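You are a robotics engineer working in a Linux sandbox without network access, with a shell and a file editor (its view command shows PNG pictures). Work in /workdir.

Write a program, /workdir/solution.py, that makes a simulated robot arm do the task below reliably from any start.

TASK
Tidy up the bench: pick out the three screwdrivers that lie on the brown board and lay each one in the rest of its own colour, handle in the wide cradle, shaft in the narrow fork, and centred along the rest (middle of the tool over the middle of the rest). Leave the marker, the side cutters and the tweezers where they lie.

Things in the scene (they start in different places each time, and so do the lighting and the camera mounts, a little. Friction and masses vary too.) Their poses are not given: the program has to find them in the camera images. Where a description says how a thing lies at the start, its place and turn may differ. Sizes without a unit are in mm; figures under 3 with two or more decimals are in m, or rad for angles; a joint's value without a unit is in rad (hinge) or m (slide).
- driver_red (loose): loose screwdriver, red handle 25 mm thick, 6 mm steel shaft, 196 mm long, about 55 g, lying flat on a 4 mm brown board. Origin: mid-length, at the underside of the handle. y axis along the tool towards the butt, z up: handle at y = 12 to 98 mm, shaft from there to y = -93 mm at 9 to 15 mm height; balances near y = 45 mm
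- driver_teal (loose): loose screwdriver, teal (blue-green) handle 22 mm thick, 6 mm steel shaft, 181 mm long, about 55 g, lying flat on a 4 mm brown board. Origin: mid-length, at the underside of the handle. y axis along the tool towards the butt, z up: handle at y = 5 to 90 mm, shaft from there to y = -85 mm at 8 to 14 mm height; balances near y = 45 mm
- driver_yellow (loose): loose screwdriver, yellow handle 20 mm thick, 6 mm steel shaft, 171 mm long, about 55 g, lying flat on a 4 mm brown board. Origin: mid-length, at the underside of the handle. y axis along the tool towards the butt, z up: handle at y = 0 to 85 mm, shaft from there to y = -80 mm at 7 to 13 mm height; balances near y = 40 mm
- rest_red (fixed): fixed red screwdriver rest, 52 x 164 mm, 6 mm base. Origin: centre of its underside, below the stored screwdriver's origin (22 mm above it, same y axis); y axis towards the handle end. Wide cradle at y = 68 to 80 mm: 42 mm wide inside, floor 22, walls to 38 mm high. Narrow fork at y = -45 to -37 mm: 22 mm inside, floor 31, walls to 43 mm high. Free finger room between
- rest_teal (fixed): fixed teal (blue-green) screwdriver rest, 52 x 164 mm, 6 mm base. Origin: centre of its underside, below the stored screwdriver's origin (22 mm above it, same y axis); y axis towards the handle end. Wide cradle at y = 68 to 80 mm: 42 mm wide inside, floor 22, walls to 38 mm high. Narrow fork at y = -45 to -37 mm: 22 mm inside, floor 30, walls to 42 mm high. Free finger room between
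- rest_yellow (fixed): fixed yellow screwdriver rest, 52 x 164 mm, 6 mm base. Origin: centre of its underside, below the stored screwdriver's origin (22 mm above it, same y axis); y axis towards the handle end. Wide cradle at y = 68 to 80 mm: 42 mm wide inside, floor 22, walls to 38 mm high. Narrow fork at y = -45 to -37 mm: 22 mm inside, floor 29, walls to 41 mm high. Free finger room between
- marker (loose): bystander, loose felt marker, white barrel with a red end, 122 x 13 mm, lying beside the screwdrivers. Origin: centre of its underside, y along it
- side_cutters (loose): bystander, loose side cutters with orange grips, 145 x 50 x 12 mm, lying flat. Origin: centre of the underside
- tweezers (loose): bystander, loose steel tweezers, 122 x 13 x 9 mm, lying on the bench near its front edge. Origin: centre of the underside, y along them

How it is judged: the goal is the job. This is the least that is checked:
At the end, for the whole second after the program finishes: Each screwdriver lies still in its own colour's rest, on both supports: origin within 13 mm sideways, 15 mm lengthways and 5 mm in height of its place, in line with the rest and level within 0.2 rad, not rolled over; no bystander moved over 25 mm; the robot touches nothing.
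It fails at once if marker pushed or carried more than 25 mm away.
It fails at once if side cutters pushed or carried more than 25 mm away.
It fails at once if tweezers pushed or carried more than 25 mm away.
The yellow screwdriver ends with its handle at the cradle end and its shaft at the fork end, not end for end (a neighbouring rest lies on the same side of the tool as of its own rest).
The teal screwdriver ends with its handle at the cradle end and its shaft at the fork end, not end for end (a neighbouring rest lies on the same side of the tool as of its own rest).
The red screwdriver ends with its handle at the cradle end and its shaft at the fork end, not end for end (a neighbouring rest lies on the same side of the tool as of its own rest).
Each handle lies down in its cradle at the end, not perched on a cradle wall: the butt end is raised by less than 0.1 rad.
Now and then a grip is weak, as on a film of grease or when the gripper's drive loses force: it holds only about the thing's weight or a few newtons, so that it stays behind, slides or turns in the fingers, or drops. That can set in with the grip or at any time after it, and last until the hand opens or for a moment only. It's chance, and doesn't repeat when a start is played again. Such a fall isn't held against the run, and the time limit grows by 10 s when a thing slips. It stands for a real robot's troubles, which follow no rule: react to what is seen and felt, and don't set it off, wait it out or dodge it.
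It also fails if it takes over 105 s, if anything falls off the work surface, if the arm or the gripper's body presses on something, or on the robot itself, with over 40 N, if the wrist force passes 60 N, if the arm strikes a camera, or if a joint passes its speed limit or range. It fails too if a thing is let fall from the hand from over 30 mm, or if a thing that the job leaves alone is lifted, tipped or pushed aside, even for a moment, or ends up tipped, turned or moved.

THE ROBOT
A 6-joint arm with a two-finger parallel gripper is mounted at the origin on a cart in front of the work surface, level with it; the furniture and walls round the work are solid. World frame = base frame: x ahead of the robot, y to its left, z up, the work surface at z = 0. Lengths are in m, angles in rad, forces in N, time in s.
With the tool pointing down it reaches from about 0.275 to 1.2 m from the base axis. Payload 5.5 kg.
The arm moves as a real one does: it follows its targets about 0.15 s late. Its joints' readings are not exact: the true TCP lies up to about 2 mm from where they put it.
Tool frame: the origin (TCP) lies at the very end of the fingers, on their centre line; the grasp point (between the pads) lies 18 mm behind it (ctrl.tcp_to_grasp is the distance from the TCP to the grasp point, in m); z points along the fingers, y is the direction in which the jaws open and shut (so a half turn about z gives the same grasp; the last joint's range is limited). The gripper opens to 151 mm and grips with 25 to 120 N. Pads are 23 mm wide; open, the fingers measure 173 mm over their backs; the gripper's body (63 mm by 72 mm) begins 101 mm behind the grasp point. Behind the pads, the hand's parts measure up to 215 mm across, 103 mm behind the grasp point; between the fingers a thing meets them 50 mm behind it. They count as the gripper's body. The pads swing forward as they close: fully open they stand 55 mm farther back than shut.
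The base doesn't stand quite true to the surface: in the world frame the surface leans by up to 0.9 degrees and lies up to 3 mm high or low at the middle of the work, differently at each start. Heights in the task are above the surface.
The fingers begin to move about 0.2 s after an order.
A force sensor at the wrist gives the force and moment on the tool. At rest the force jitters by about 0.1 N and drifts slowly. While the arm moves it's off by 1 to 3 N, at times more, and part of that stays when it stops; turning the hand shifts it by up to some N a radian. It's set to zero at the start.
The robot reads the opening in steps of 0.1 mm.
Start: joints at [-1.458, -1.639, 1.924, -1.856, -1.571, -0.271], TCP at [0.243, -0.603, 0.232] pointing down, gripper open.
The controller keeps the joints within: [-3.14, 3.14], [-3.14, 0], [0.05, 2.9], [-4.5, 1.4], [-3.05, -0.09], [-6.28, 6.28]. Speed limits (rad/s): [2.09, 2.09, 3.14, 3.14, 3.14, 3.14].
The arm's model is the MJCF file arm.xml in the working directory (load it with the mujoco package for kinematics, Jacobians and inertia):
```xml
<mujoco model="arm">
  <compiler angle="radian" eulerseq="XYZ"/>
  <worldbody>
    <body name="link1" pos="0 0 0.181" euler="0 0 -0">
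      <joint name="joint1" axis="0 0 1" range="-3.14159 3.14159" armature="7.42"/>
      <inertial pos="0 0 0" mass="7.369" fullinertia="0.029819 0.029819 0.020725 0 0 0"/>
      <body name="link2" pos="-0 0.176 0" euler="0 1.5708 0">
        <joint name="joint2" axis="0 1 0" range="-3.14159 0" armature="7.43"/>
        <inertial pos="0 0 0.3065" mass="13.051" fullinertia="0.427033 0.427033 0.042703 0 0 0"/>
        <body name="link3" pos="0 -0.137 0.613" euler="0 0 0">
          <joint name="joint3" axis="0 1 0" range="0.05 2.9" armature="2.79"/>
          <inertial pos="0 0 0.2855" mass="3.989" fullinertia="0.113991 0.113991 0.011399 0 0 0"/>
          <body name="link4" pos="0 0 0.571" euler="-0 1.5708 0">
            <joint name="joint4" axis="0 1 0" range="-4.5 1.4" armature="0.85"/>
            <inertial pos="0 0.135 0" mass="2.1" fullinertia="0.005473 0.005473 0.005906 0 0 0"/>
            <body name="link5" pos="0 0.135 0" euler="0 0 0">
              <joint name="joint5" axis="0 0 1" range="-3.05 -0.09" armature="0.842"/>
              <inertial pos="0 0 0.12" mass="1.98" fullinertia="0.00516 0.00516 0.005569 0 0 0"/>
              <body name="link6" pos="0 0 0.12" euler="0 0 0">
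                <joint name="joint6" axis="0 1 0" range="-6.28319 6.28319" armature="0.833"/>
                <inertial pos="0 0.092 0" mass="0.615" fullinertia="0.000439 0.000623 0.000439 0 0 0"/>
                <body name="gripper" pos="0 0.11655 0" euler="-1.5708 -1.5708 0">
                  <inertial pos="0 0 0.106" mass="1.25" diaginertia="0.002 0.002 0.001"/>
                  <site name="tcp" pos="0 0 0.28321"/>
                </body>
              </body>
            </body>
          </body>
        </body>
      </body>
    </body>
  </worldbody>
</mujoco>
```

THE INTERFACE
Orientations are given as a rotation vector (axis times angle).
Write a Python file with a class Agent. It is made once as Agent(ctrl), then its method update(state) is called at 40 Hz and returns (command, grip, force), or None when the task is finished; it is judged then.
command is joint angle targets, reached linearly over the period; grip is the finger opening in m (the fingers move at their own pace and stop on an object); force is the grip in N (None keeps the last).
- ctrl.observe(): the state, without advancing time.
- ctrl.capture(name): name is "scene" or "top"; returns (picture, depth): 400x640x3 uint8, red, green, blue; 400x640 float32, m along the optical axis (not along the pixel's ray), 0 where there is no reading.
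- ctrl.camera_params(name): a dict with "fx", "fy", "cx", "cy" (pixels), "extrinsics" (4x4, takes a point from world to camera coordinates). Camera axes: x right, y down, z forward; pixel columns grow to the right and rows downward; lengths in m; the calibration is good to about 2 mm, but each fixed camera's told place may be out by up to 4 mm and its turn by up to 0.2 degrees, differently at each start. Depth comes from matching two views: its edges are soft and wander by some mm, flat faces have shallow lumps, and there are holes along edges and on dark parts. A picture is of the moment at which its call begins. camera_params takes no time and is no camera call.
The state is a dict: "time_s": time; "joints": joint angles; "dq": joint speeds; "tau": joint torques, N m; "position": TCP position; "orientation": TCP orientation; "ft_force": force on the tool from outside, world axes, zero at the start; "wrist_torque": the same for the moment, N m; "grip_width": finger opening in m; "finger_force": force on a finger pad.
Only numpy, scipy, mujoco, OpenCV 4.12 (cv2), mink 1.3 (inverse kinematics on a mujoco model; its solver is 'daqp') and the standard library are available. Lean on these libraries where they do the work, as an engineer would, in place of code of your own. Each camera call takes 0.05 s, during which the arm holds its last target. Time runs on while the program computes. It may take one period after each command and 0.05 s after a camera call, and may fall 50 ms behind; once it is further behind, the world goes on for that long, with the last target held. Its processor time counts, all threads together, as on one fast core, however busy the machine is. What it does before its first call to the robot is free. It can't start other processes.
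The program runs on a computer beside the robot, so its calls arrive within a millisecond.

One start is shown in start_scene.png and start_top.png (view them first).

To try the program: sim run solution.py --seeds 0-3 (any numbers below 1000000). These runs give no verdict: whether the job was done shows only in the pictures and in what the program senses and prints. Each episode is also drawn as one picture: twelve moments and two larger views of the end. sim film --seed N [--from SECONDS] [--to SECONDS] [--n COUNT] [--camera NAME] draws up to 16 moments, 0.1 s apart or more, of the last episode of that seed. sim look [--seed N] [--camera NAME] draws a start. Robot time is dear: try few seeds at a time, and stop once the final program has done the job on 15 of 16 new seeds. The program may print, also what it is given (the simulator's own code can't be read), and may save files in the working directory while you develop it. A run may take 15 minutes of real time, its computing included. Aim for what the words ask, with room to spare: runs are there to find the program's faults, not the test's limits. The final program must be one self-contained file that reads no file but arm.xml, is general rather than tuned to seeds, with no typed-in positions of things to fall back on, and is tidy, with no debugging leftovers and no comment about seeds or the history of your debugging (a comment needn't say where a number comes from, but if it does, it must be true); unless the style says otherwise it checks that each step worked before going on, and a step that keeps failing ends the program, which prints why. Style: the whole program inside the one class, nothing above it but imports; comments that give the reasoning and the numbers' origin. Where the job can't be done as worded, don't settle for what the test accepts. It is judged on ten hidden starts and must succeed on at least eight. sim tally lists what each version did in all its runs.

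View /workdir/start_scene.png

View /workdir/start_top.png

```bash
cd /workdir; ls -la; cat arm.xml; sim --help; nproc; python -c "import sys; print(sys.version)"; python -c "import matplotlib"
```

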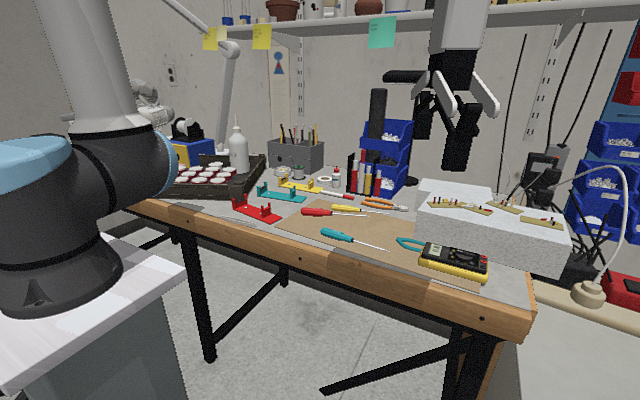

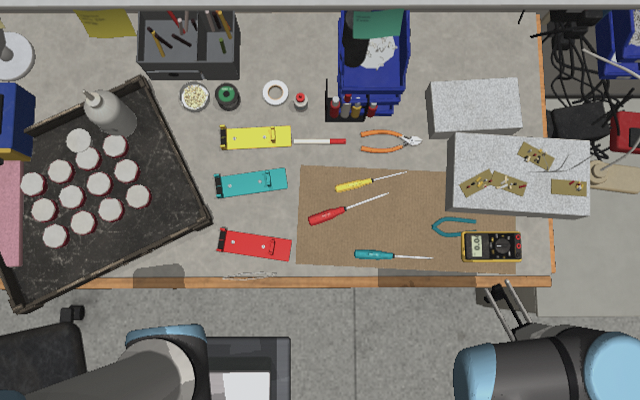

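```text
total 848
drwxr-xr-x  3 agent agent   4096 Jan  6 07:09 .
drwxr-xr-x 23 root  root    4096 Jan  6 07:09 ..
-rw-r--r--  1 agent agent   1917 Jan  1  1970 arm.xml
drwxr-xr-x  2 agent agent   4096 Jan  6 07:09 pics
-rw-r--r--  1 agent agent 475610 Jan  1  1970 start_scene.png
-rw-r--r--  1 agent agent 370673 Jan  1  1970 start_top.png
<mujoco model="arm">
  <compiler angle="radian" eulerseq="XYZ"/>
  <worldbody>
    <body name="link1" pos="0 0 0.181" euler="0 0 -0">
      <joint name="joint1" axis="0 0 1" range="-3.14159 3.14159" armature="7.42"/>
      <inertial pos="0 0 0" mass="7.369" fullinertia="0.029819 0.029819 0.020725 0 0 0"/>
      <body name="link2" pos="-0 0.176 0" euler="0 1.5708 0">
        <joint name="joint2" axis="0 1 0" range="-3.14159 0" armature="7.43"/>
        <inertial pos="0 0 0.3065" mass="13.051" fullinertia="0.427033 0.427033 0.042703 0 0 0"/>
        <body name="link3" pos="0 -0.137 0.613" euler="0 0 0">
          <joint name="joint3" axis="0 1 0" range="0.05 2.9" armature="2.79"/>
          <inertial pos="0 0 0.2855" mass="3.989" fullinertia="0.113991 0.113991 0.011399 0 0 0"/>
          <body name="link4" pos="0 0 0.571" euler="-0 1.5708 0">
            <joint name="joint4" axis="0 1 0" range="-4.5 1.4" armature="0.85"/>
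            <inertial pos="0 0.135 0" mass="2.1" fullinertia="0.005473 0.005473 0.005906 0 0 0"/>
            <body name="link5" pos="0 0.135 0" euler="0 0 0">
              <joint name="joint5" axis="0 0 1" range="-3.05 -0.09" armature="0.842"/>
              <inertial pos="0 0 0.12" mass="1.98" fullinertia="0.00516 0.00516 0.005569 0 0 0"/>
              <body name="link6" pos="0 0 0.12" euler="0 0 0">
                <joint name="joint6" axis="0 1 0" range="-6.28319 6.28319" armature="0.833"/>
                <inertial pos="0 0.092 0" mass="0.615" fullinertia="0.000439 0.000623 0.000439 0 0 0"/>
                <body name="gripper" pos="0 0.11655 0" euler="-1.5708 -1.5708 0">
                  <inertial pos="0 0 0.106" mass="1.25" diaginertia="0.002 0.002 0.001"/>
                  <site name="tcp" pos="0 0 0.28321"/>
                </body>
              </body>
            </body>
          </body>
        </body>
      </body>
    </body>
  </worldbody>
</mujoco>usage: sim [-h] {run,look,film,tally} ...

positional arguments:
  {run,look,film,tally}

options:
  -h, --help            show this help message and exit
4
3.13.15 (main, Aug  5 2026, 12:25:43) [GCC 15.3.0]
Traceback (most recent call last):
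  File "<string>", line 1, in <module>
    import matplotlib
ModuleNotFoundError: No module named 'matplotlib'
```

```bash
cd /workdir; sim run --help; sim look --help; sim film --help; mkdir -p data; cat > cap.py <<'E'
import numpy as np, pickle, os, time
class Agent:
    def __init__(s, ctrl):
        d={}
        for n in ('top','scene'):
            d[n]=[ctrl.capture(n) for _ in range(3)]
            d[n+'_p']=ctrl.camera_params(n)
        d['state']=ctrl.observe()
        print(d['state'],d['top_p'],d['scene_p'], [a for a in dir(ctrl) if a[0]!='_'], ctrl.tcp_to_grasp)
        pickle.dump(d,open('/workdir/data/c%d.pkl'%time.time_ns(),'wb'))
    def update(s,st): return None
E
sim run cap.py --seeds 0-7; ls data pics
```

```text
usage: sim run [-h] [--seeds SEEDS] [--film] program

positional arguments:
  program

options:
  -h, --help     show this help message and exit
  --seeds SEEDS
  --film
usage: sim look [-h] [--seed SEED] [--camera CAMERA]

options:
  -h, --help       show this help message and exit
  --seed SEED
  --camera CAMERA
usage: sim film [-h] [--seed SEED] [--from START] [--to STOP] [--n N]
                [--camera CAMERA]

options:
  -h, --help       show this help message and exit
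  --seed SEED
  --from START
  --to STOP
  --n N
  --camera CAMERA
seed 0: ran (1.6 s)
  peaks (forces smoothed over 0.04 s; joint_speed as a share of its limit): {'wrist_N': 0.03, 'joint_speed': 0.0}
  printed:
    {'time_s': 0.3, 'joints': array([-1.45800965, -1.63869744,  1.92419566, -1.85629458, -1.57079076,
           -0.27099524]), 'dq': array([-1.16871069e-03, -8.09691164e-06,  1.64037743e-03,  1.59939625e-04,
           -7.98030557e-04, -1.73586420e-03]), 'tau': array([-3.22778061e-01, -3.98035147e+01, -4.73242753e+01, -4.47948699e+00,
            4.38731130e-02, -6.65381973e-03]), 'position': array([ 0.24338478, -0.60273252,  0.23201151]), 'orientation': array([-2.60432801e+00,  1.75700240e+00, -6.67972506e-06]), 'ft_force': array([-0.07945627,  0.04514652, -0.03011518]), 'wrist_torque': array([ 0.01406839, -0.00139776,  0.00131641]), 'finger_force': 0.0, 'grip_width': 0.150834} {'fx': 591.2576355947431, 'fy': 591.2576355947431, 'cx': 314.30932531228086, 'cy': 199.93913462261256, 'extrinsics': array([[ 0.00406482, -0.99997268, -0.00617409, -0.25296955],
           [-0.99165623, -0.00323534, -0.12886991,  0.53386634],
           [ 0.12884641,  0.00664641, -0.99164229,  1.2880042 ],
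           [ 0.        ,  0.        ,  0.        ,  1.        ]])} {'fx': 294.4065291177001, 'fy': 294.4065291177001, 'cx': 315.2206896594421, 'cy': 205.35234311603497, 'extrinsics': array([[ 0.46193111, -0.88617913, -0.03614133, -0.4840111 ],
           [-0.37426637, -0.15782318, -0.91379239,  0.18123094],
           [ 0.80407981,  0.43563562, -0.40457048,  0.56034108],
           [ 0.        ,  0.        ,  0.        ,  1.        ]])} ['IKError', 'camera_params', 'capture', 'observe', 'tcp_to_grasp'] 0.018
seed 1: ran (1.6 s)
  peaks (forces smoothed over 0.04 s; joint_speed as a share of its limit): {'wrist_N': 0.06, 'joint_speed': 0.0}
  printed:
    {'time_s': 0.3, 'joints': array([-1.45799916, -1.63870672,  1.92419857, -1.85630155, -1.57080227,
           -0.27100003]), 'dq': array([-0.00071486,  0.00090913, -0.00015704, -0.00031634,  0.00057105,
            0.00027218]), 'tau': array([ 4.57326291e-01, -4.04210542e+01, -4.71679863e+01, -4.56300374e+00,
            2.35848593e-02, -2.11863691e-02]), 'position': array([ 0.24338661, -0.60273117,  0.23201622]), 'orientation': array([ 2.60433279e+00, -1.75697667e+00,  6.52581603e-06]), 'ft_force': array([-0.11914896, -0.09908662,  0.04028102]), 'wrist_torque': array([-0.0226114 ,  0.00194632, -0.00933392]), 'finger_force': 0.0, 'grip_width': 0.150834} {'fx': 591.2576355947431, 'fy': 591.2576355947431, 'cx': 314.30932531228086, 'cy': 199.93913462261256, 'extrinsics': array([[-0.01920862, -0.99979083,  0.00702312, -0.26091951],
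           [-0.9955629 ,  0.01847926, -0.09226603,  0.50979072],
           [ 0.09211695, -0.00876426, -0.99570962,  1.29717759],
           [ 0.        ,  0.        ,  0.        ,  1.        ]])} {'fx': 294.4065291177001, 'fy': 294.4065291177001, 'cx': 315.2206896594421, 'cy': 205.35234311603497, 'extrinsics': array([[ 0.47064307, -0.88227864, -0.00891594, -0.48084434],
           [-0.37204061, -0.18927841, -0.90871308,  0.18295299],
           [ 0.80005055,  0.43099661, -0.41732606,  0.54189739],
           [ 0.        ,  0.        ,  0.        ,  1.        ]])} ['IKError', 'camera_params', 'capture', 'observe', 'tcp_to_grasp'] 0.018
seed 2: ran (1.6 s)
  peaks (forces smoothed over 0.04 s; joint_speed as a share of its limit): {'wrist_N': 0.03, 'joint_speed': 0.0}
  printed:
    {'time_s': 0.3, 'joints': array([-1.45800077, -1.63869688,  1.92419487, -1.8563018 , -1.57079499,
           -0.27100402]), 'dq': array([-1.99915302e-07,  2.75678285e-04, -4.17842634e-04, -8.95590079e-04,
           -9.68671263e-04,  1.36550333e-03]), 'tau': array([-5.37788234e-01, -3.96988536e+01, -4.73584589e+01, -4.59940540e+00,
            2.80939254e-03, -1.70856046e-02]), 'position': array([ 0.24338883, -0.6027339 ,  0.23201256]), 'orientation': array([ 2.60434250e+00, -1.75697872e+00,  9.22919202e-06]), 'ft_force': array([ 0.08739955, -0.12213237,  0.01166551]), 'wrist_torque': array([ 0.00307119, -0.00026715, -0.01093726]), 'finger_force': 0.0, 'grip_width': 0.150834} {'fx': 591.2576355947431, 'fy': 591.2576355947431, 'cx': 314.30932531228086, 'cy': 199.93913462261256, 'extrinsics': array([[-0.02890734, -0.99944735, -0.01641239, -0.24820385],
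           [-0.99147185,  0.03075627, -0.1266397 ,  0.52574685],
           [ 0.1270745 ,  0.01261161, -0.991813  ,  1.31250394],
           [ 0.        ,  0.        ,  0.        ,  1.        ]])} {'fx': 294.4065291177001, 'fy': 294.4065291177001, 'cx': 315.2206896594421, 'cy': 205.35234311603497, 'extrinsics': array([[ 0.46981193, -0.88275449, -0.00461107, -0.49236264],
           [-0.36415697, -0.18904489, -0.91194941,  0.16375107],
           [ 0.80415574,  0.43012386, -0.41027674,  0.56609655],
           [ 0.        ,  0.        ,  0.        ,  1.        ]])} ['IKError', 'camera_params', 'capture', 'observe', 'tcp_to_grasp'] 0.018
seed 3: ran (1.6 s)
  peaks (forces smoothed over 0.04 s; joint_speed as a share of its limit): {'wrist_N': 0.04, 'joint_speed': 0.0}
  printed:
    {'time_s': 0.3, 'joints': array([-1.45799131, -1.63869821,  1.92419378, -1.8563013 , -1.57078716,
           -0.27099769]), 'dq': array([ 2.95850049e-05,  1.03677364e-03,  5.17877710e-04, -3.14003612e-04,
           -9.01260019e-04, -1.52956113e-03]), 'tau': array([-7.01209430e-01, -4.03043752e+01, -4.72107974e+01, -4.51522375e+00,
           -3.04766356e-02, -1.38264289e-02]), 'position': array([ 0.24339768, -0.60273158,  0.23201406]), 'orientation': array([ 2.60434825e+00, -1.75697667e+00,  2.05417894e-05]), 'ft_force': array([-0.02645411,  0.05591791, -0.06692152]), 'wrist_torque': array([-0.0042619 , -0.00231293, -0.00415173]), 'finger_force': 0.0, 'grip_width': 0.150834} {'fx': 591.2576355947431, 'fy': 591.2576355947431, 'cx': 314.30932531228086, 'cy': 199.93913462261256, 'extrinsics': array([[-0.01241333, -0.9998766 , -0.00962772, -0.25561721],
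           [-0.9918542 ,  0.01353331, -0.12665736,  0.51876569],
           [ 0.12677203,  0.00797706, -0.9918998 ,  1.30316425],
           [ 0.        ,  0.        ,  0.        ,  1.        ]])} {'fx': 294.4065291177001, 'fy': 294.4065291177001, 'cx': 315.2206896594421, 'cy': 205.35234311603497, 'extrinsics': array([[ 0.49945293, -0.86589655,  0.02774768, -0.47913205],
           [-0.32767567, -0.21846013, -0.9191865 ,  0.1544626 ],
           [ 0.80198219,  0.44999815, -0.39284379,  0.56107488],
           [ 0.        ,  0.        ,  0.        ,  1.        ]])} ['IKError', 'camera_params', 'capture', 'observe', 'tcp_to_grasp'] 0.018
seed 4: ran (1.6 s)
  peaks (forces smoothed over 0.04 s; joint_speed as a share of its limit): {'wrist_N': 0.03, 'joint_speed': 0.0}
  printed:
    {'time_s': 0.3, 'joints': array([-1.45799892, -1.63869756,  1.92419734, -1.85630169, -1.57079793,
           -0.27099605]), 'dq': array([ 0.00114879, -0.00220376,  0.0002403 , -0.00065494,  0.00098254,
           -0.00069646]), 'tau': array([ 4.25663449e-01, -4.06364134e+01, -4.71651023e+01, -4.59096673e+00,
            3.71572994e-02, -2.47435940e-02]), 'position': array([ 0.24338861, -0.60273212,  0.23201132]), 'orientation': array([ 2.60433674e+00, -1.75698643e+00,  3.77729613e-06]), 'ft_force': array([ 0.09815013, -0.16425507, -0.02656198]), 'wrist_torque': array([ 0.00058256, -0.00641111, -0.00275733]), 'finger_force': 0.0, 'grip_width': 0.150834} {'fx': 591.2576355947431, 'fy': 591.2576355947431, 'cx': 314.30932531228086, 'cy': 199.93913462261256, 'extrinsics': array([[-0.03137805, -0.99947658,  0.00787346, -0.25647618],
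           [-0.99200516,  0.0301782 , -0.12253584,  0.54896622],
           [ 0.12223409, -0.01165545, -0.99243286,  1.2809261 ],
           [ 0.        ,  0.        ,  0.        ,  1.        ]])} {'fx': 294.4065291177001, 'fy': 294.4065291177001, 'cx': 315.2206896594421, 'cy': 205.35234311603497, 'extrinsics': array([[ 0.46059791, -0.88760351,  0.00309407, -0.48475205],
           [-0.39447552, -0.20782262, -0.8950971 ,  0.18083912],
           [ 0.79513435,  0.41105933, -0.44586052,  0.55173014],
           [ 0.        ,  0.        ,  0.        ,  1.        ]])} ['IKError', 'camera_params', 'capture', 'observe', 'tcp_to_grasp'] 0.018
seed 5: ran (1.6 s)
  peaks (forces smoothed over 0.04 s; joint_speed as a share of its limit): {'wrist_N': 0.03, 'joint_speed': 0.0}
  printed:
    {'time_s': 0.3, 'joints': array([-1.45799044, -1.63869298,  1.9242075 , -1.85629842, -1.57079652,
           -0.27099383]), 'dq': array([-2.08617306e-04, -1.10165368e-03, -5.79069180e-05,  1.17331656e-03,
           -1.39603986e-03,  1.86456140e-03]), 'tau': array([-4.44344544e-01, -3.93882906e+01, -4.73659149e+01, -4.62595128e+00,
            6.03766065e-02, -1.54194284e-02]), 'position': array([ 0.24339352, -0.60272327,  0.23200128]), 'orientation': array([-2.60433890e+00,  1.75697602e+00,  1.28902825e-05]), 'ft_force': array([0.0765052 , 0.01198314, 0.00187925]), 'wrist_torque': array([-0.00174689,  0.00325202,  0.0166508 ]), 'finger_force': 0.0, 'grip_width': 0.150834} {'fx': 591.2576355947431, 'fy': 591.2576355947431, 'cx': 314.30932531228086, 'cy': 199.93913462261256, 'extrinsics': array([[-0.01841539, -0.99976503, -0.01143506, -0.2565934 ],
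           [-0.99053863,  0.01979867, -0.13579853,  0.52995387],
           [ 0.13599302,  0.00882608, -0.99067048,  1.30797016],
           [ 0.        ,  0.        ,  0.        ,  1.        ]])} {'fx': 294.4065291177001, 'fy': 294.4065291177001, 'cx': 315.2206896594421, 'cy': 205.35234311603497, 'extrinsics': array([[ 0.45497259, -0.89017451, -0.02427497, -0.47291886],
           [-0.34230475, -0.14965827, -0.92759358,  0.19987261],
           [ 0.82208722,  0.43033909, -0.37280138,  0.53130587],
           [ 0.        ,  0.        ,  0.        ,  1.        ]])} ['IKError', 'camera_params', 'capture', 'observe', 'tcp_to_grasp'] 0.018
seed 6: ran (1.6 s)
  peaks (forces smoothed over 0.04 s; joint_speed as a share of its limit): {'wrist_N': 0.03, 'joint_speed': 0.0}
  printed:
    {'time_s': 0.3, 'joints': array([-1.4579984 , -1.63870069,  1.9242098 , -1.85629524, -1.57079836,
           -0.27100416]), 'dq': array([-0.00041259, -0.0009222 ,  0.00080618, -0.00156193,  0.00037675,
           -0.00016846]), 'tau': array([ 3.26604321e-01, -4.02367577e+01, -4.72264032e+01, -4.57739375e+00,
            5.01251134e-03, -1.76073691e-02]), 'position': array([ 0.24338766, -0.60272235,  0.23200419]), 'orientation': array([-2.60434338e+00,  1.75697454e+00,  1.28238553e-05]), 'ft_force': array([-0.23247554, -0.34094977, -0.01284521]), 'wrist_torque': array([ 0.00693473, -0.00358278,  0.00308473]), 'finger_force': 0.0, 'grip_width': 0.150834} {'fx': 591.2576355947431, 'fy': 591.2576355947431, 'cx': 314.30932531228086, 'cy': 199.93913462261256, 'extrinsics': array([[ 0.02293487, -0.99972058, -0.00572355, -0.28422349],
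           [-0.99357747, -0.02215866, -0.11096307,  0.50854614],
           [ 0.11080523,  0.00823171, -0.99380805,  1.32265773],
           [ 0.        ,  0.        ,  0.        ,  1.        ]])} {'fx': 294.4065291177001, 'fy': 294.4065291177001, 'cx': 315.2206896594421, 'cy': 205.35234311603497, 'extrinsics': array([[ 0.45740102, -0.88887876, -0.02605509, -0.47405916],
           [-0.38652597, -0.17234139, -0.90603318,  0.21146313],
           [ 0.80086327,  0.42449146, -0.42240385,  0.54468442],
           [ 0.        ,  0.        ,  0.        ,  1.        ]])} ['IKError', 'camera_params', 'capture', 'observe', 'tcp_to_grasp'] 0.018
seed 7: ran (1.6 s)
  peaks (forces smoothed over 0.04 s; joint_speed as a share of its limit): {'wrist_N': 0.06, 'joint_speed': 0.0}
  printed:
    {'time_s': 0.3, 'joints': array([-1.45800478, -1.63870095,  1.92420183, -1.85630008, -1.57080937,
           -0.27099691]), 'dq': array([-0.00080134,  0.00053383, -0.00092416,  0.00123886,  0.00165855,
           -0.00118232]), 'tau': array([-7.50271555e-01, -3.95550602e+01, -4.73628933e+01, -4.50136907e+00,
            1.15756577e-02,  1.16017716e-02]), 'position': array([ 0.24338016, -0.60273075,  0.23201026]), 'orientation': array([ 2.60432791e+00, -1.75698994e+00, -1.26516873e-05]), 'ft_force': array([-0.07283703, -0.09276276,  0.07774662]), 'wrist_torque': array([ 0.01213836, -0.00223195, -0.00393692]), 'finger_force': 0.0, 'grip_width': 0.150834} {'fx': 591.2576355947431, 'fy': 591.2576355947431, 'cx': 314.30932531228086, 'cy': 199.93913462261256, 'extrinsics': array([[-0.01671413, -0.99977101,  0.0133626 , -0.27808365],
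           [-0.99301436,  0.01503697, -0.11703147,  0.51659811],
           [ 0.11680374, -0.01522533, -0.99303831,  1.28007654],
           [ 0.        ,  0.        ,  0.        ,  1.        ]])} {'fx': 294.4065291177001, 'fy': 294.4065291177001, 'cx': 315.2206896594421, 'cy': 205.35234311603497, 'extrinsics': array([[ 0.44448129, -0.89553729, -0.0211978 , -0.48819627],
           [-0.33203539, -0.14272835, -0.93240609,  0.19095318],
           [ 0.83197889,  0.42147549, -0.36079015,  0.54765888],
           [ 0.        ,  0.        ,  0.        ,  1.        ]])} ['IKError', 'camera_params', 'capture', 'observe', 'tcp_to_grasp'] 0.018
8 run
data:
c1799219489795682361.pkl
c1799219489870895485.pkl
c1799219489949650961.pkl
c1799219490079116024.pkl
c1799219496830334563.pkl
c1799219496994854241.pkl
c1799219497209267174.pkl
c1799219497322625085.pkl

pics:
```

```bash
cd /workdir; cat > v.py <<'E'
import numpy as np,pickle,glob,cv2
D=[pickle.load(open(f,'rb')) for f in sorted(glob.glob('data/c*.pkl'))]
def cloud(dep,p):
    v,u=np.mgrid[:400,:640]
    P=np.stack([(u-p['cx'])/p['fx']*dep,(v-p['cy'])/p['fy']*dep,dep],-1)
    E=p['extrinsics']; return (P-E[:3,3])@E[:3,:3]
if __name__=='__main__':
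    ims=[cv2.resize(d['top'][0][0][90:300,190:540,::-1],None,fx=2.5,fy=2.5,interpolation=cv2.INTER_CUBIC) for d in D]
    cv2.imwrite('pics/all.png',np.vstack([np.hstack(ims[i:i+2]) for i in range(0,8,2)]))
    d=D[0]
    o=[]
    for n,sl in (('top',np.s_[90:300,190:540]),('scene',np.s_[130:300,190:540])):
        im,dep=d[n][0]; W=cloud(dep,d[n+'_p'])
        z=cv2.applyColorMap(np.clip((W[...,2]+.01)/.06*255,0,255).astype('u1'),cv2.COLORMAP_TURBO); z[dep==0]=0
        o+=[cv2.resize(a[sl],None,fx=4,fy=4,interpolation=cv2.INTER_NEAREST) for a in (im[...,::-1],z)]
    cv2.imwrite('pics/t.png',np.vstack(o[:2]));cv2.imwrite('pics/s.png',np.vstack(o[2:]))
    print(np.std([x[1] for x in d['top']],0)[200:204,400:404],np.std([x[0] for x in d['top']],0).mean())
E
python v.py
```

View /workdir/pics/all.png

View /workdir/pics/t.png

View /workdir/pics/s.png

```text
[[0.00292347 0.00114956 0.00196499 0.00248649]
 [0.00121936 0.00083092 0.00115305 0.00275879]
 [0.0017565  0.00141356 0.00240369 0.00290317]
 [0.00163153 0.00085145 0.00391902 0.6322928 ]] 0.4974415686926684
```

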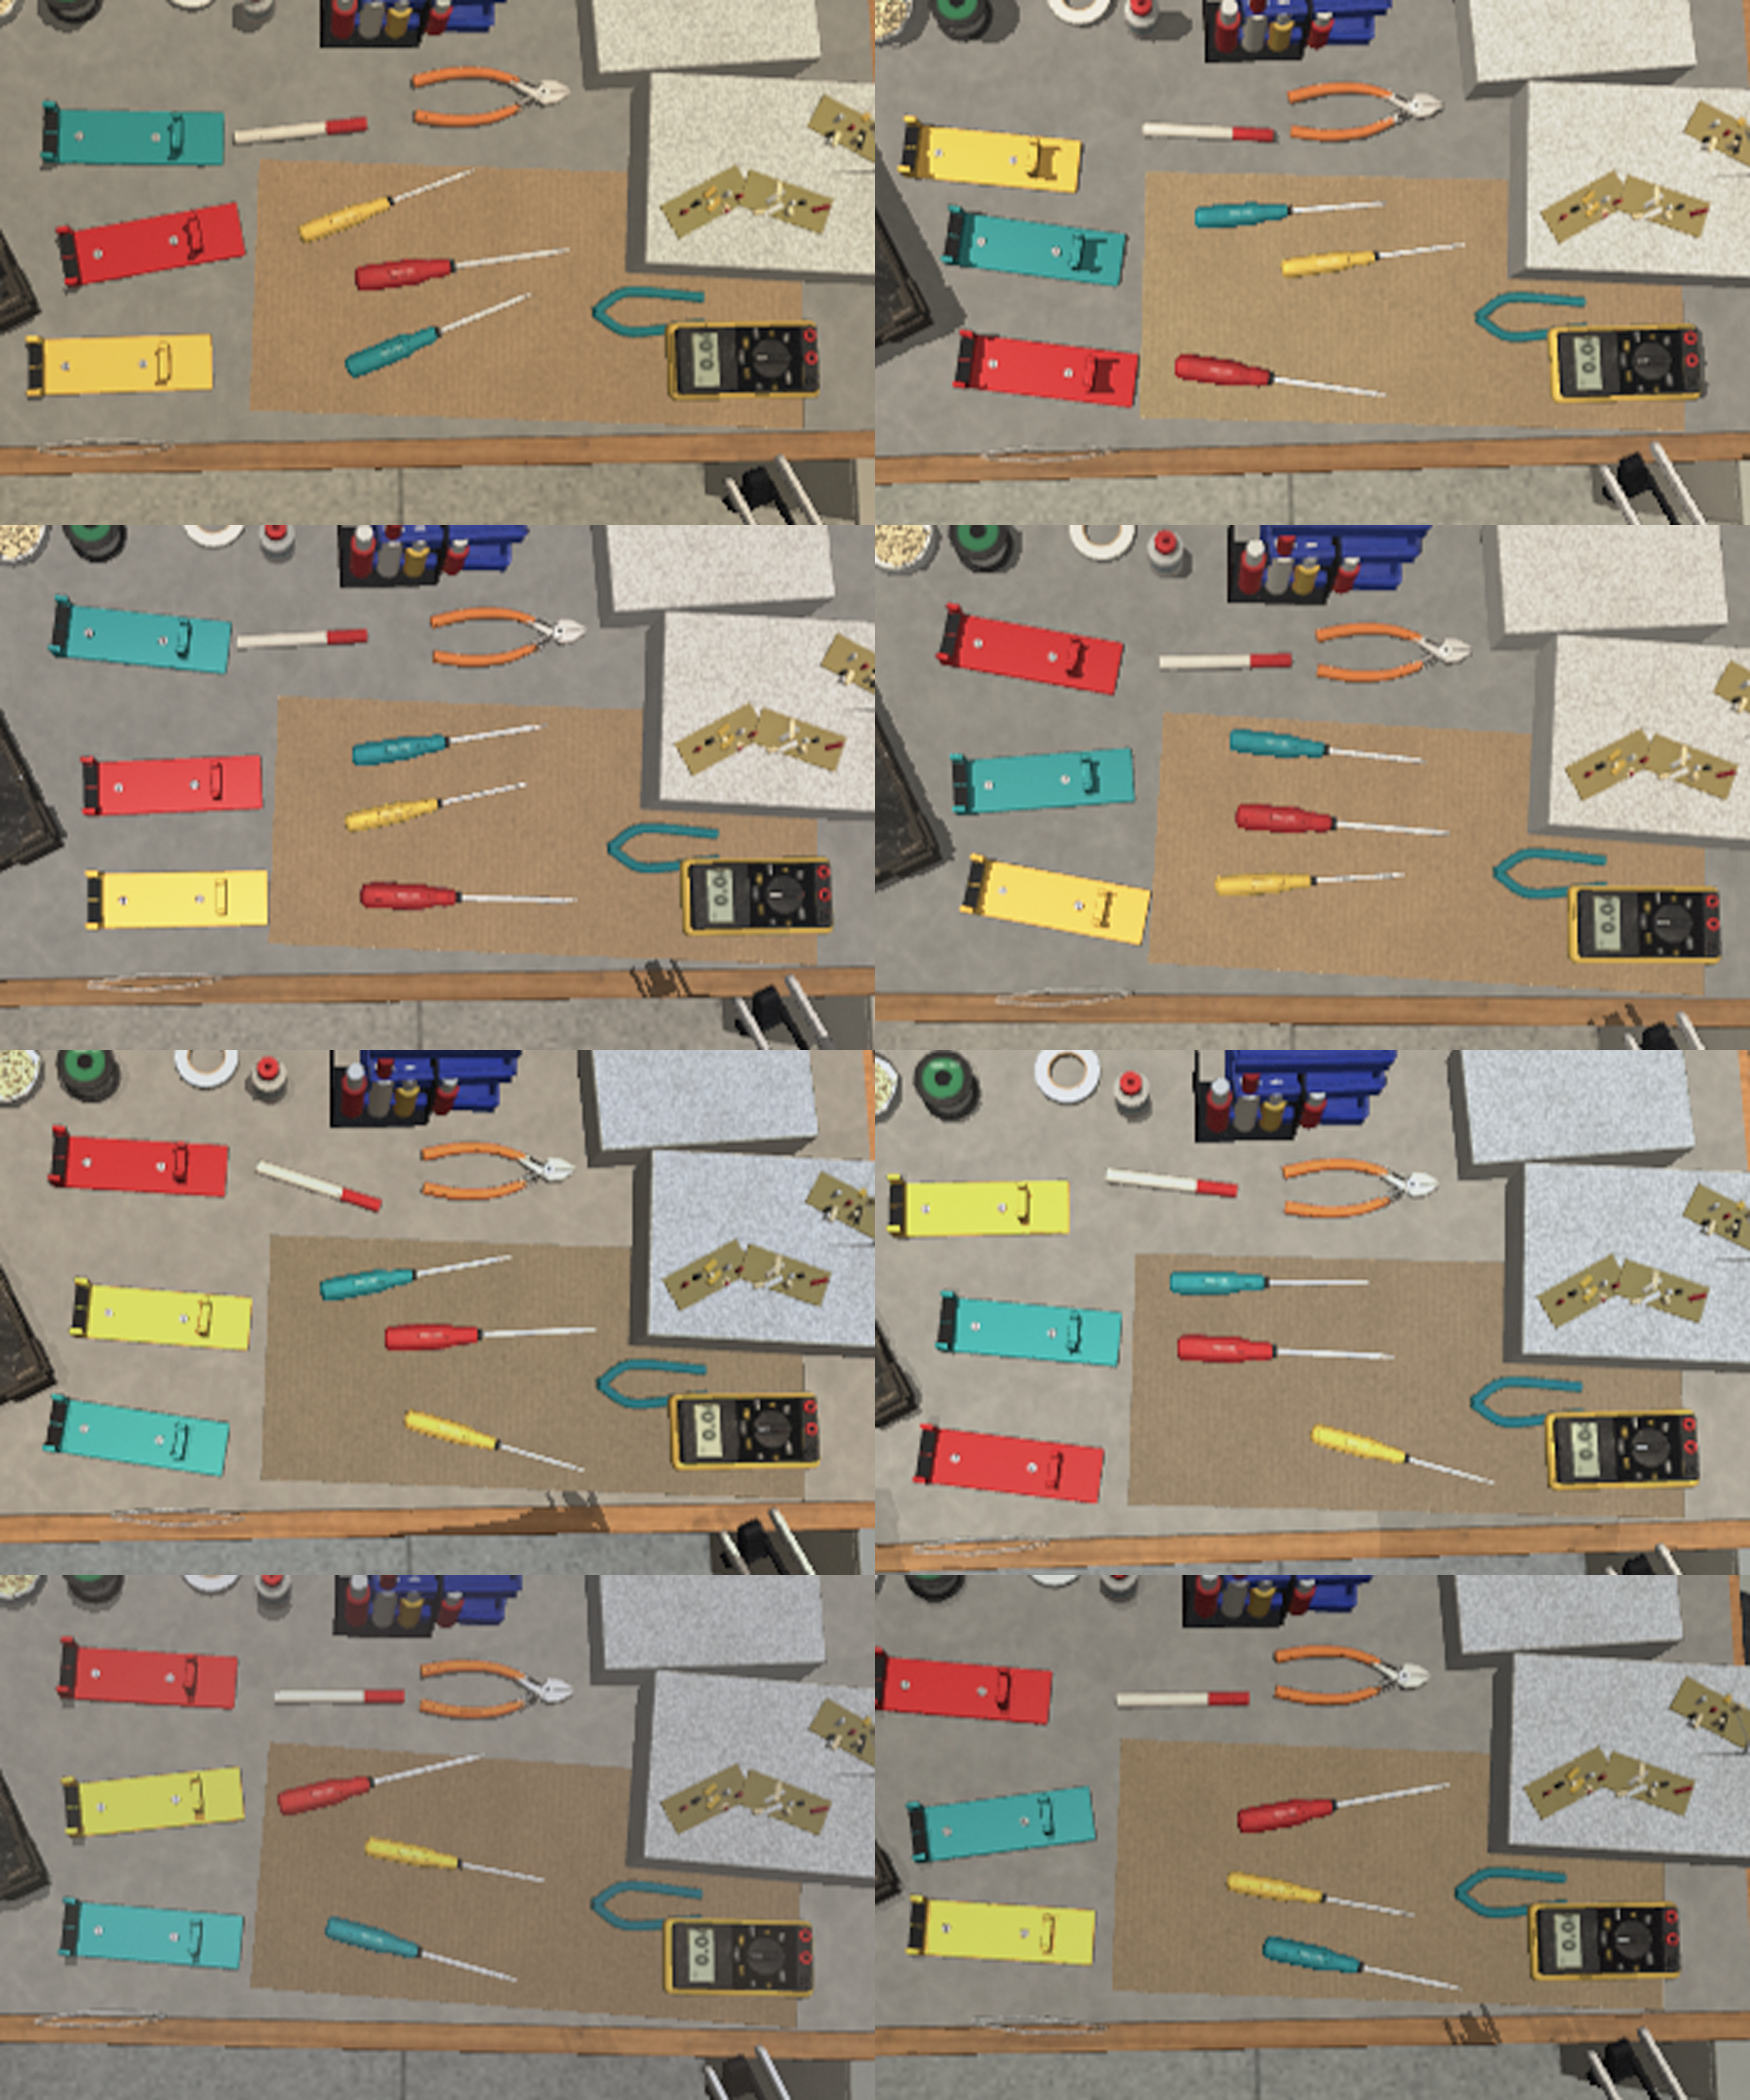

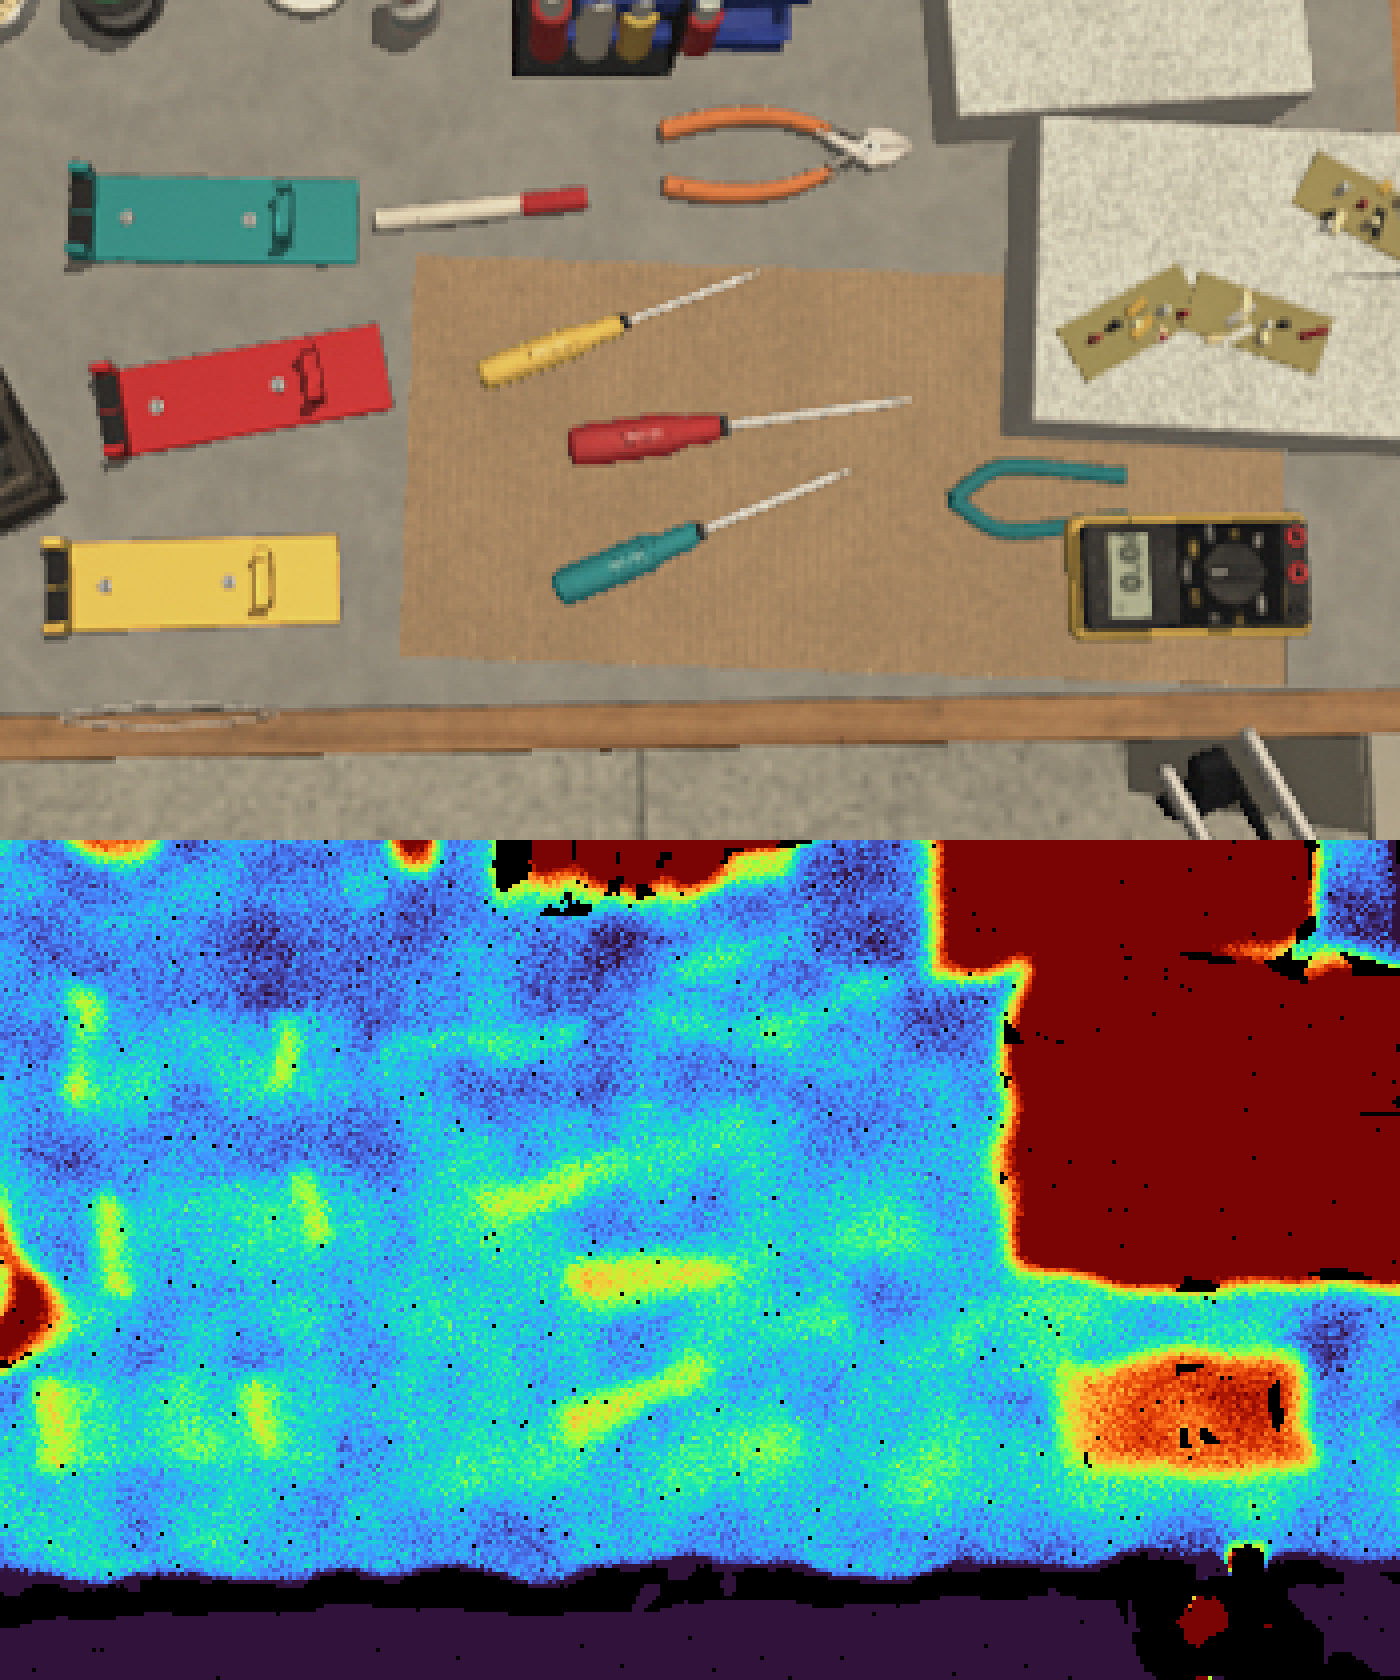

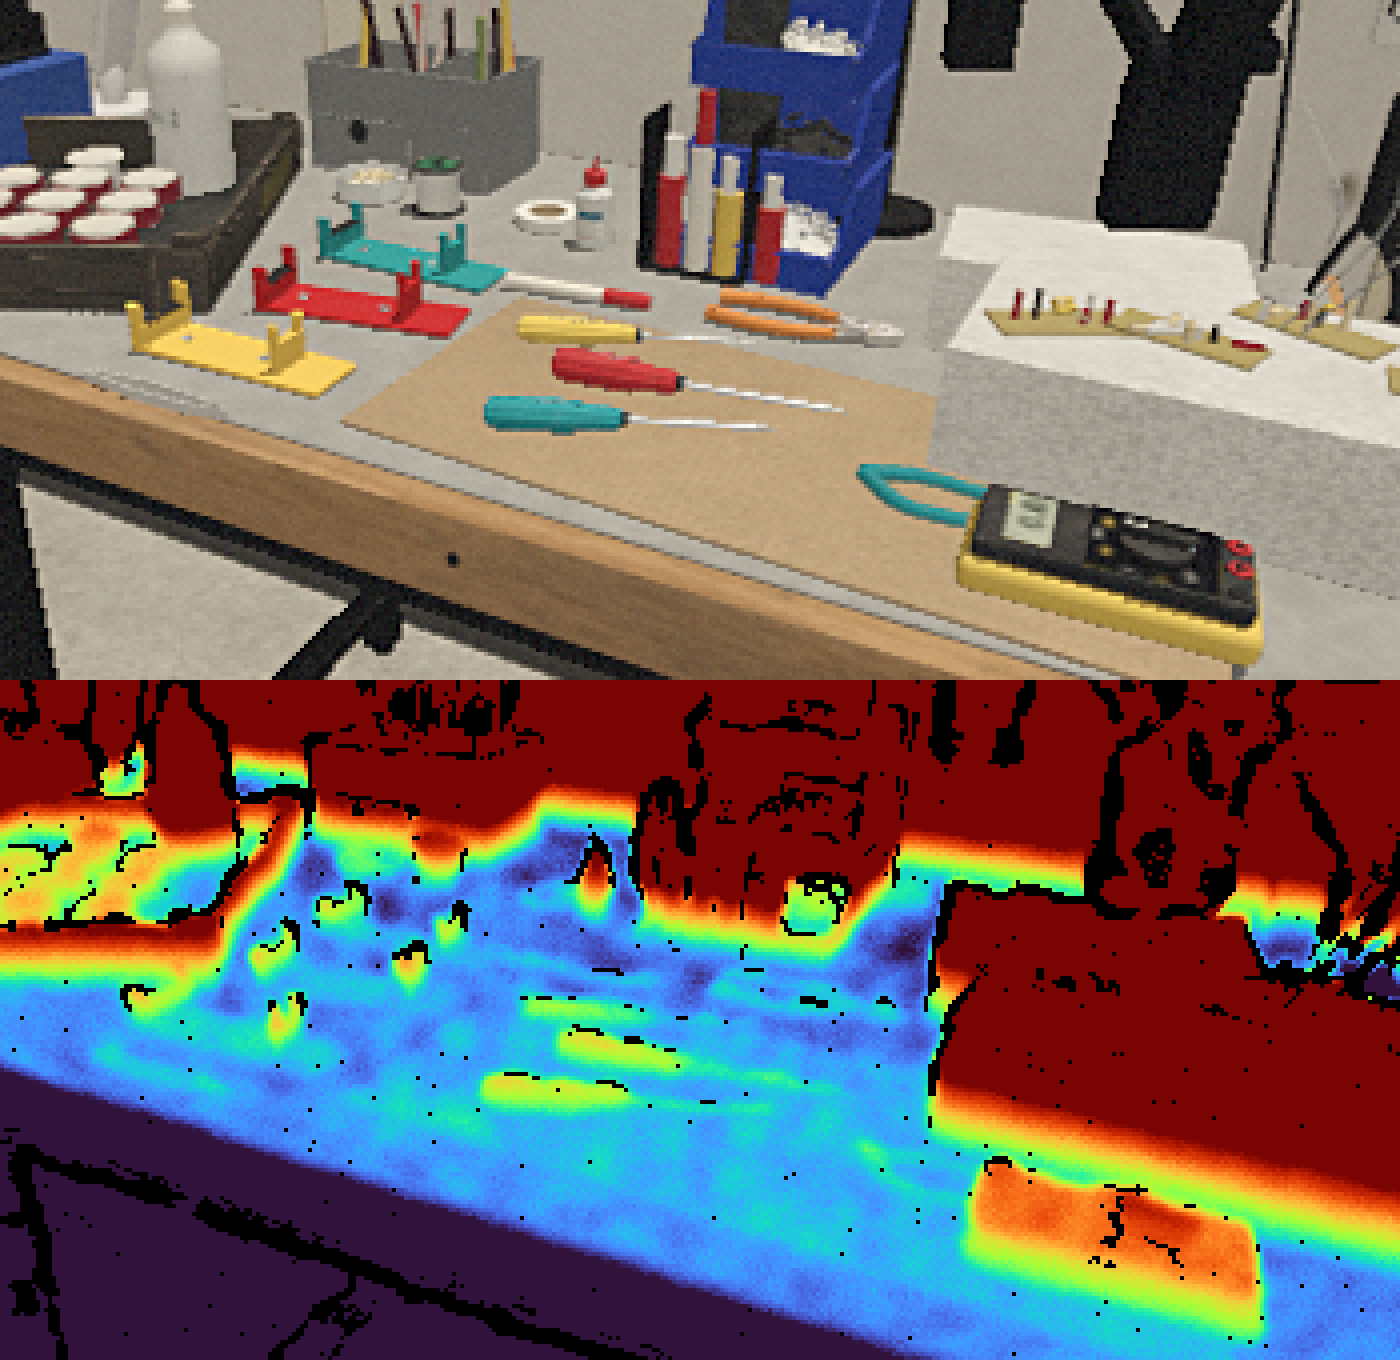

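```bash
cd /workdir; cat > v2.py <<'E'
from v import *
np.set_printoptions(precision=4,suppress=True)
for d in D:
  for n in ('top','scene'):
    im,dep=d[n][0]; W=cloud(dep,d[n+'_p']); E=d[n+'_p']['extrinsics']
    hsv=cv2.cvtColor(im,cv2.COLOR_RGB2HSV)
    m=(dep>0)&(abs(W[...,2])<.02)&(W[...,0]>.3)&(hsv[...,1]<60)&(hsv[...,2]>70)
    P=W[m]; k=np.ones(len(P),bool)
    for i in range(6):
        A=np.c_[P[:,0]-.5,P[:,1]+.2,np.ones(len(P))]; c=np.linalg.lstsq(A[k],P[k,2],rcond=None)[0]; k=abs(A@c-P[:,2])<.006
    g=np.median(im[m],0)
    print(n,-E[:3,:3].T@E[:3,3],c,k.sum(),g)
    if n=='top':
        w=np.clip(im*(140/g),0,255).astype('u1'); h=cv2.cvtColor(w,cv2.COLOR_RGB2HSV)
        r=(abs(W[...,2])<.04)&(W[...,0]>.36)&(W[...,0]<.7)&(W[...,1]<.05)&(W[...,1]>-.45)&(h[...,1]>60)
        _,l,cs=cv2.kmeans(w[r].astype('f4'),7,None,(3,30,.1),3,cv2.KMEANS_PP_CENTERS)
        print('   ',sorted([(*map(int,cv2.cvtColor(c_[None,None].astype('u1'),cv2.COLOR_RGB2HSV)[0,0]),int((l==i).sum())) for i,c_ in enumerate(cs)]))
d=D[2]
cv2.imwrite('pics/z.png',np.vstack([cv2.resize(d['top'][0][0][160:260,210:430,::-1],None,fx=7,fy=7,interpolation=0),cv2.resize(d['scene'][0][0][165:265,210:430,::-1],None,fx=7,fy=7,interpolation=0)]))
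E
python v2.py; sim look --seed 0 --camera x
```

View /workdir/pics/z.png

```text
top [ 0.383  -0.2589  1.3405] [-0.0169  0.0027  0.0033] 44914 [148. 139. 123.]
    [(3, 149, 118, 487), (14, 149, 185, 464), (16, 76, 155, 9018), (25, 137, 217, 1534), (92, 159, 149, 1497), (93, 156, 100, 309), (179, 178, 185, 1559)]
scene [-0.1392 -0.6232  0.3881] [-0.0085  0.0021  0.0013] 8644 [177. 171. 158.]
top [ 0.3473 -0.2808  1.3643] [0.0056 0.0125 0.0002] 42567 [150. 144. 132.]
    [(2, 155, 107, 545), (14, 133, 155, 940), (18, 72, 162, 8465), (26, 136, 219, 1247), (93, 152, 161, 1358), (94, 159, 90, 372), (179, 173, 197, 1397)]
scene [-0.1643 -0.6472  0.3793] [ 0.0082  0.0144 -0.0001] 7871 [172. 168. 161.]
top [ 0.3462 -0.273   1.3559] [ 0.0126  0.0023 -0.0023] 41638 [146. 141. 134.]
    [(0, 156, 209, 1506), (2, 153, 133, 515), (16, 81, 158, 8525), (18, 148, 204, 401), (28, 119, 232, 1407), (92, 144, 168, 1350), (93, 152, 109, 296)]
scene [-0.1601 -0.6336  0.3757] [ 0.0187  0.0034 -0.0025] 8618 [176. 174. 167.]
top [ 0.3645 -0.2598  1.3445] [-0.001   0.0083 -0.0012] 43923 [148. 143. 132.]
    [(3, 157, 117, 420), (12, 127, 157, 678), (16, 78, 161, 8746), (26, 130, 227, 1523), (92, 146, 166, 1464), (93, 154, 103, 312), (179, 175, 194, 1375)]
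scene [-0.1592 -0.6444  0.3748] [0.0035 0.0117 0.0074] 7958 [179. 176. 169.]
top [ 0.3423 -0.2786  1.3648] [-0.0024  0.0118 -0.0095] 41238 [167. 157. 141.]
    [(3, 153, 122, 353), (17, 124, 156, 589), (23, 21, 49, 144), (34, 125, 194, 1422), (92, 147, 172, 1325), (93, 154, 129, 342), (179, 173, 175, 1141)]
scene [-0.1532 -0.6197  0.372 ] [ 0.0045  0.0114 -0.0015] 8535 [194. 187. 176.]
top [ 0.38   -0.258   1.3405] [-0.0127 -0.0017  0.0026] 45653 [171. 165. 152.]
    [(4, 120, 72, 260), (14, 106, 127, 383), (16, 131, 167, 538), (33, 132, 190, 1428), (92, 152, 163, 1436), (93, 158, 118, 306), (179, 169, 173, 1735)]
scene [-0.1441 -0.6195  0.4094] [-0.0072 -0.002   0.004 ] 9069 [190. 184. 174.]
top [ 0.3652 -0.2838  1.3693] [-0.0094  0.0025 -0.002 ] 42966 [145. 140. 133.]
    [(0, 152, 180, 1391), (4, 126, 115, 441), (17, 65, 130, 3062), (18, 131, 170, 459), (32, 124, 197, 1390), (92, 134, 175, 1341), (93, 129, 125, 369)]
scene [-0.1376 -0.6162  0.4093] [-0.0067  0.003   0.0056] 9312 [186. 181. 176.]
top [ 0.3588 -0.2663  1.3353] [ 0.0096  0.0134 -0.0001] 45261 [138. 134. 125.]
    [(3, 149, 99, 444), (17, 67, 140, 8960), (17, 147, 186, 459), (32, 131, 214, 1476), (92, 147, 170, 1422), (94, 158, 121, 356), (179, 175, 192, 1590)]
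scene [-0.1752 -0.6408  0.3653] [0.0113 0.0139 0.0025] 8050 [199. 195. 186.]
refused: cameras: scene, top
```

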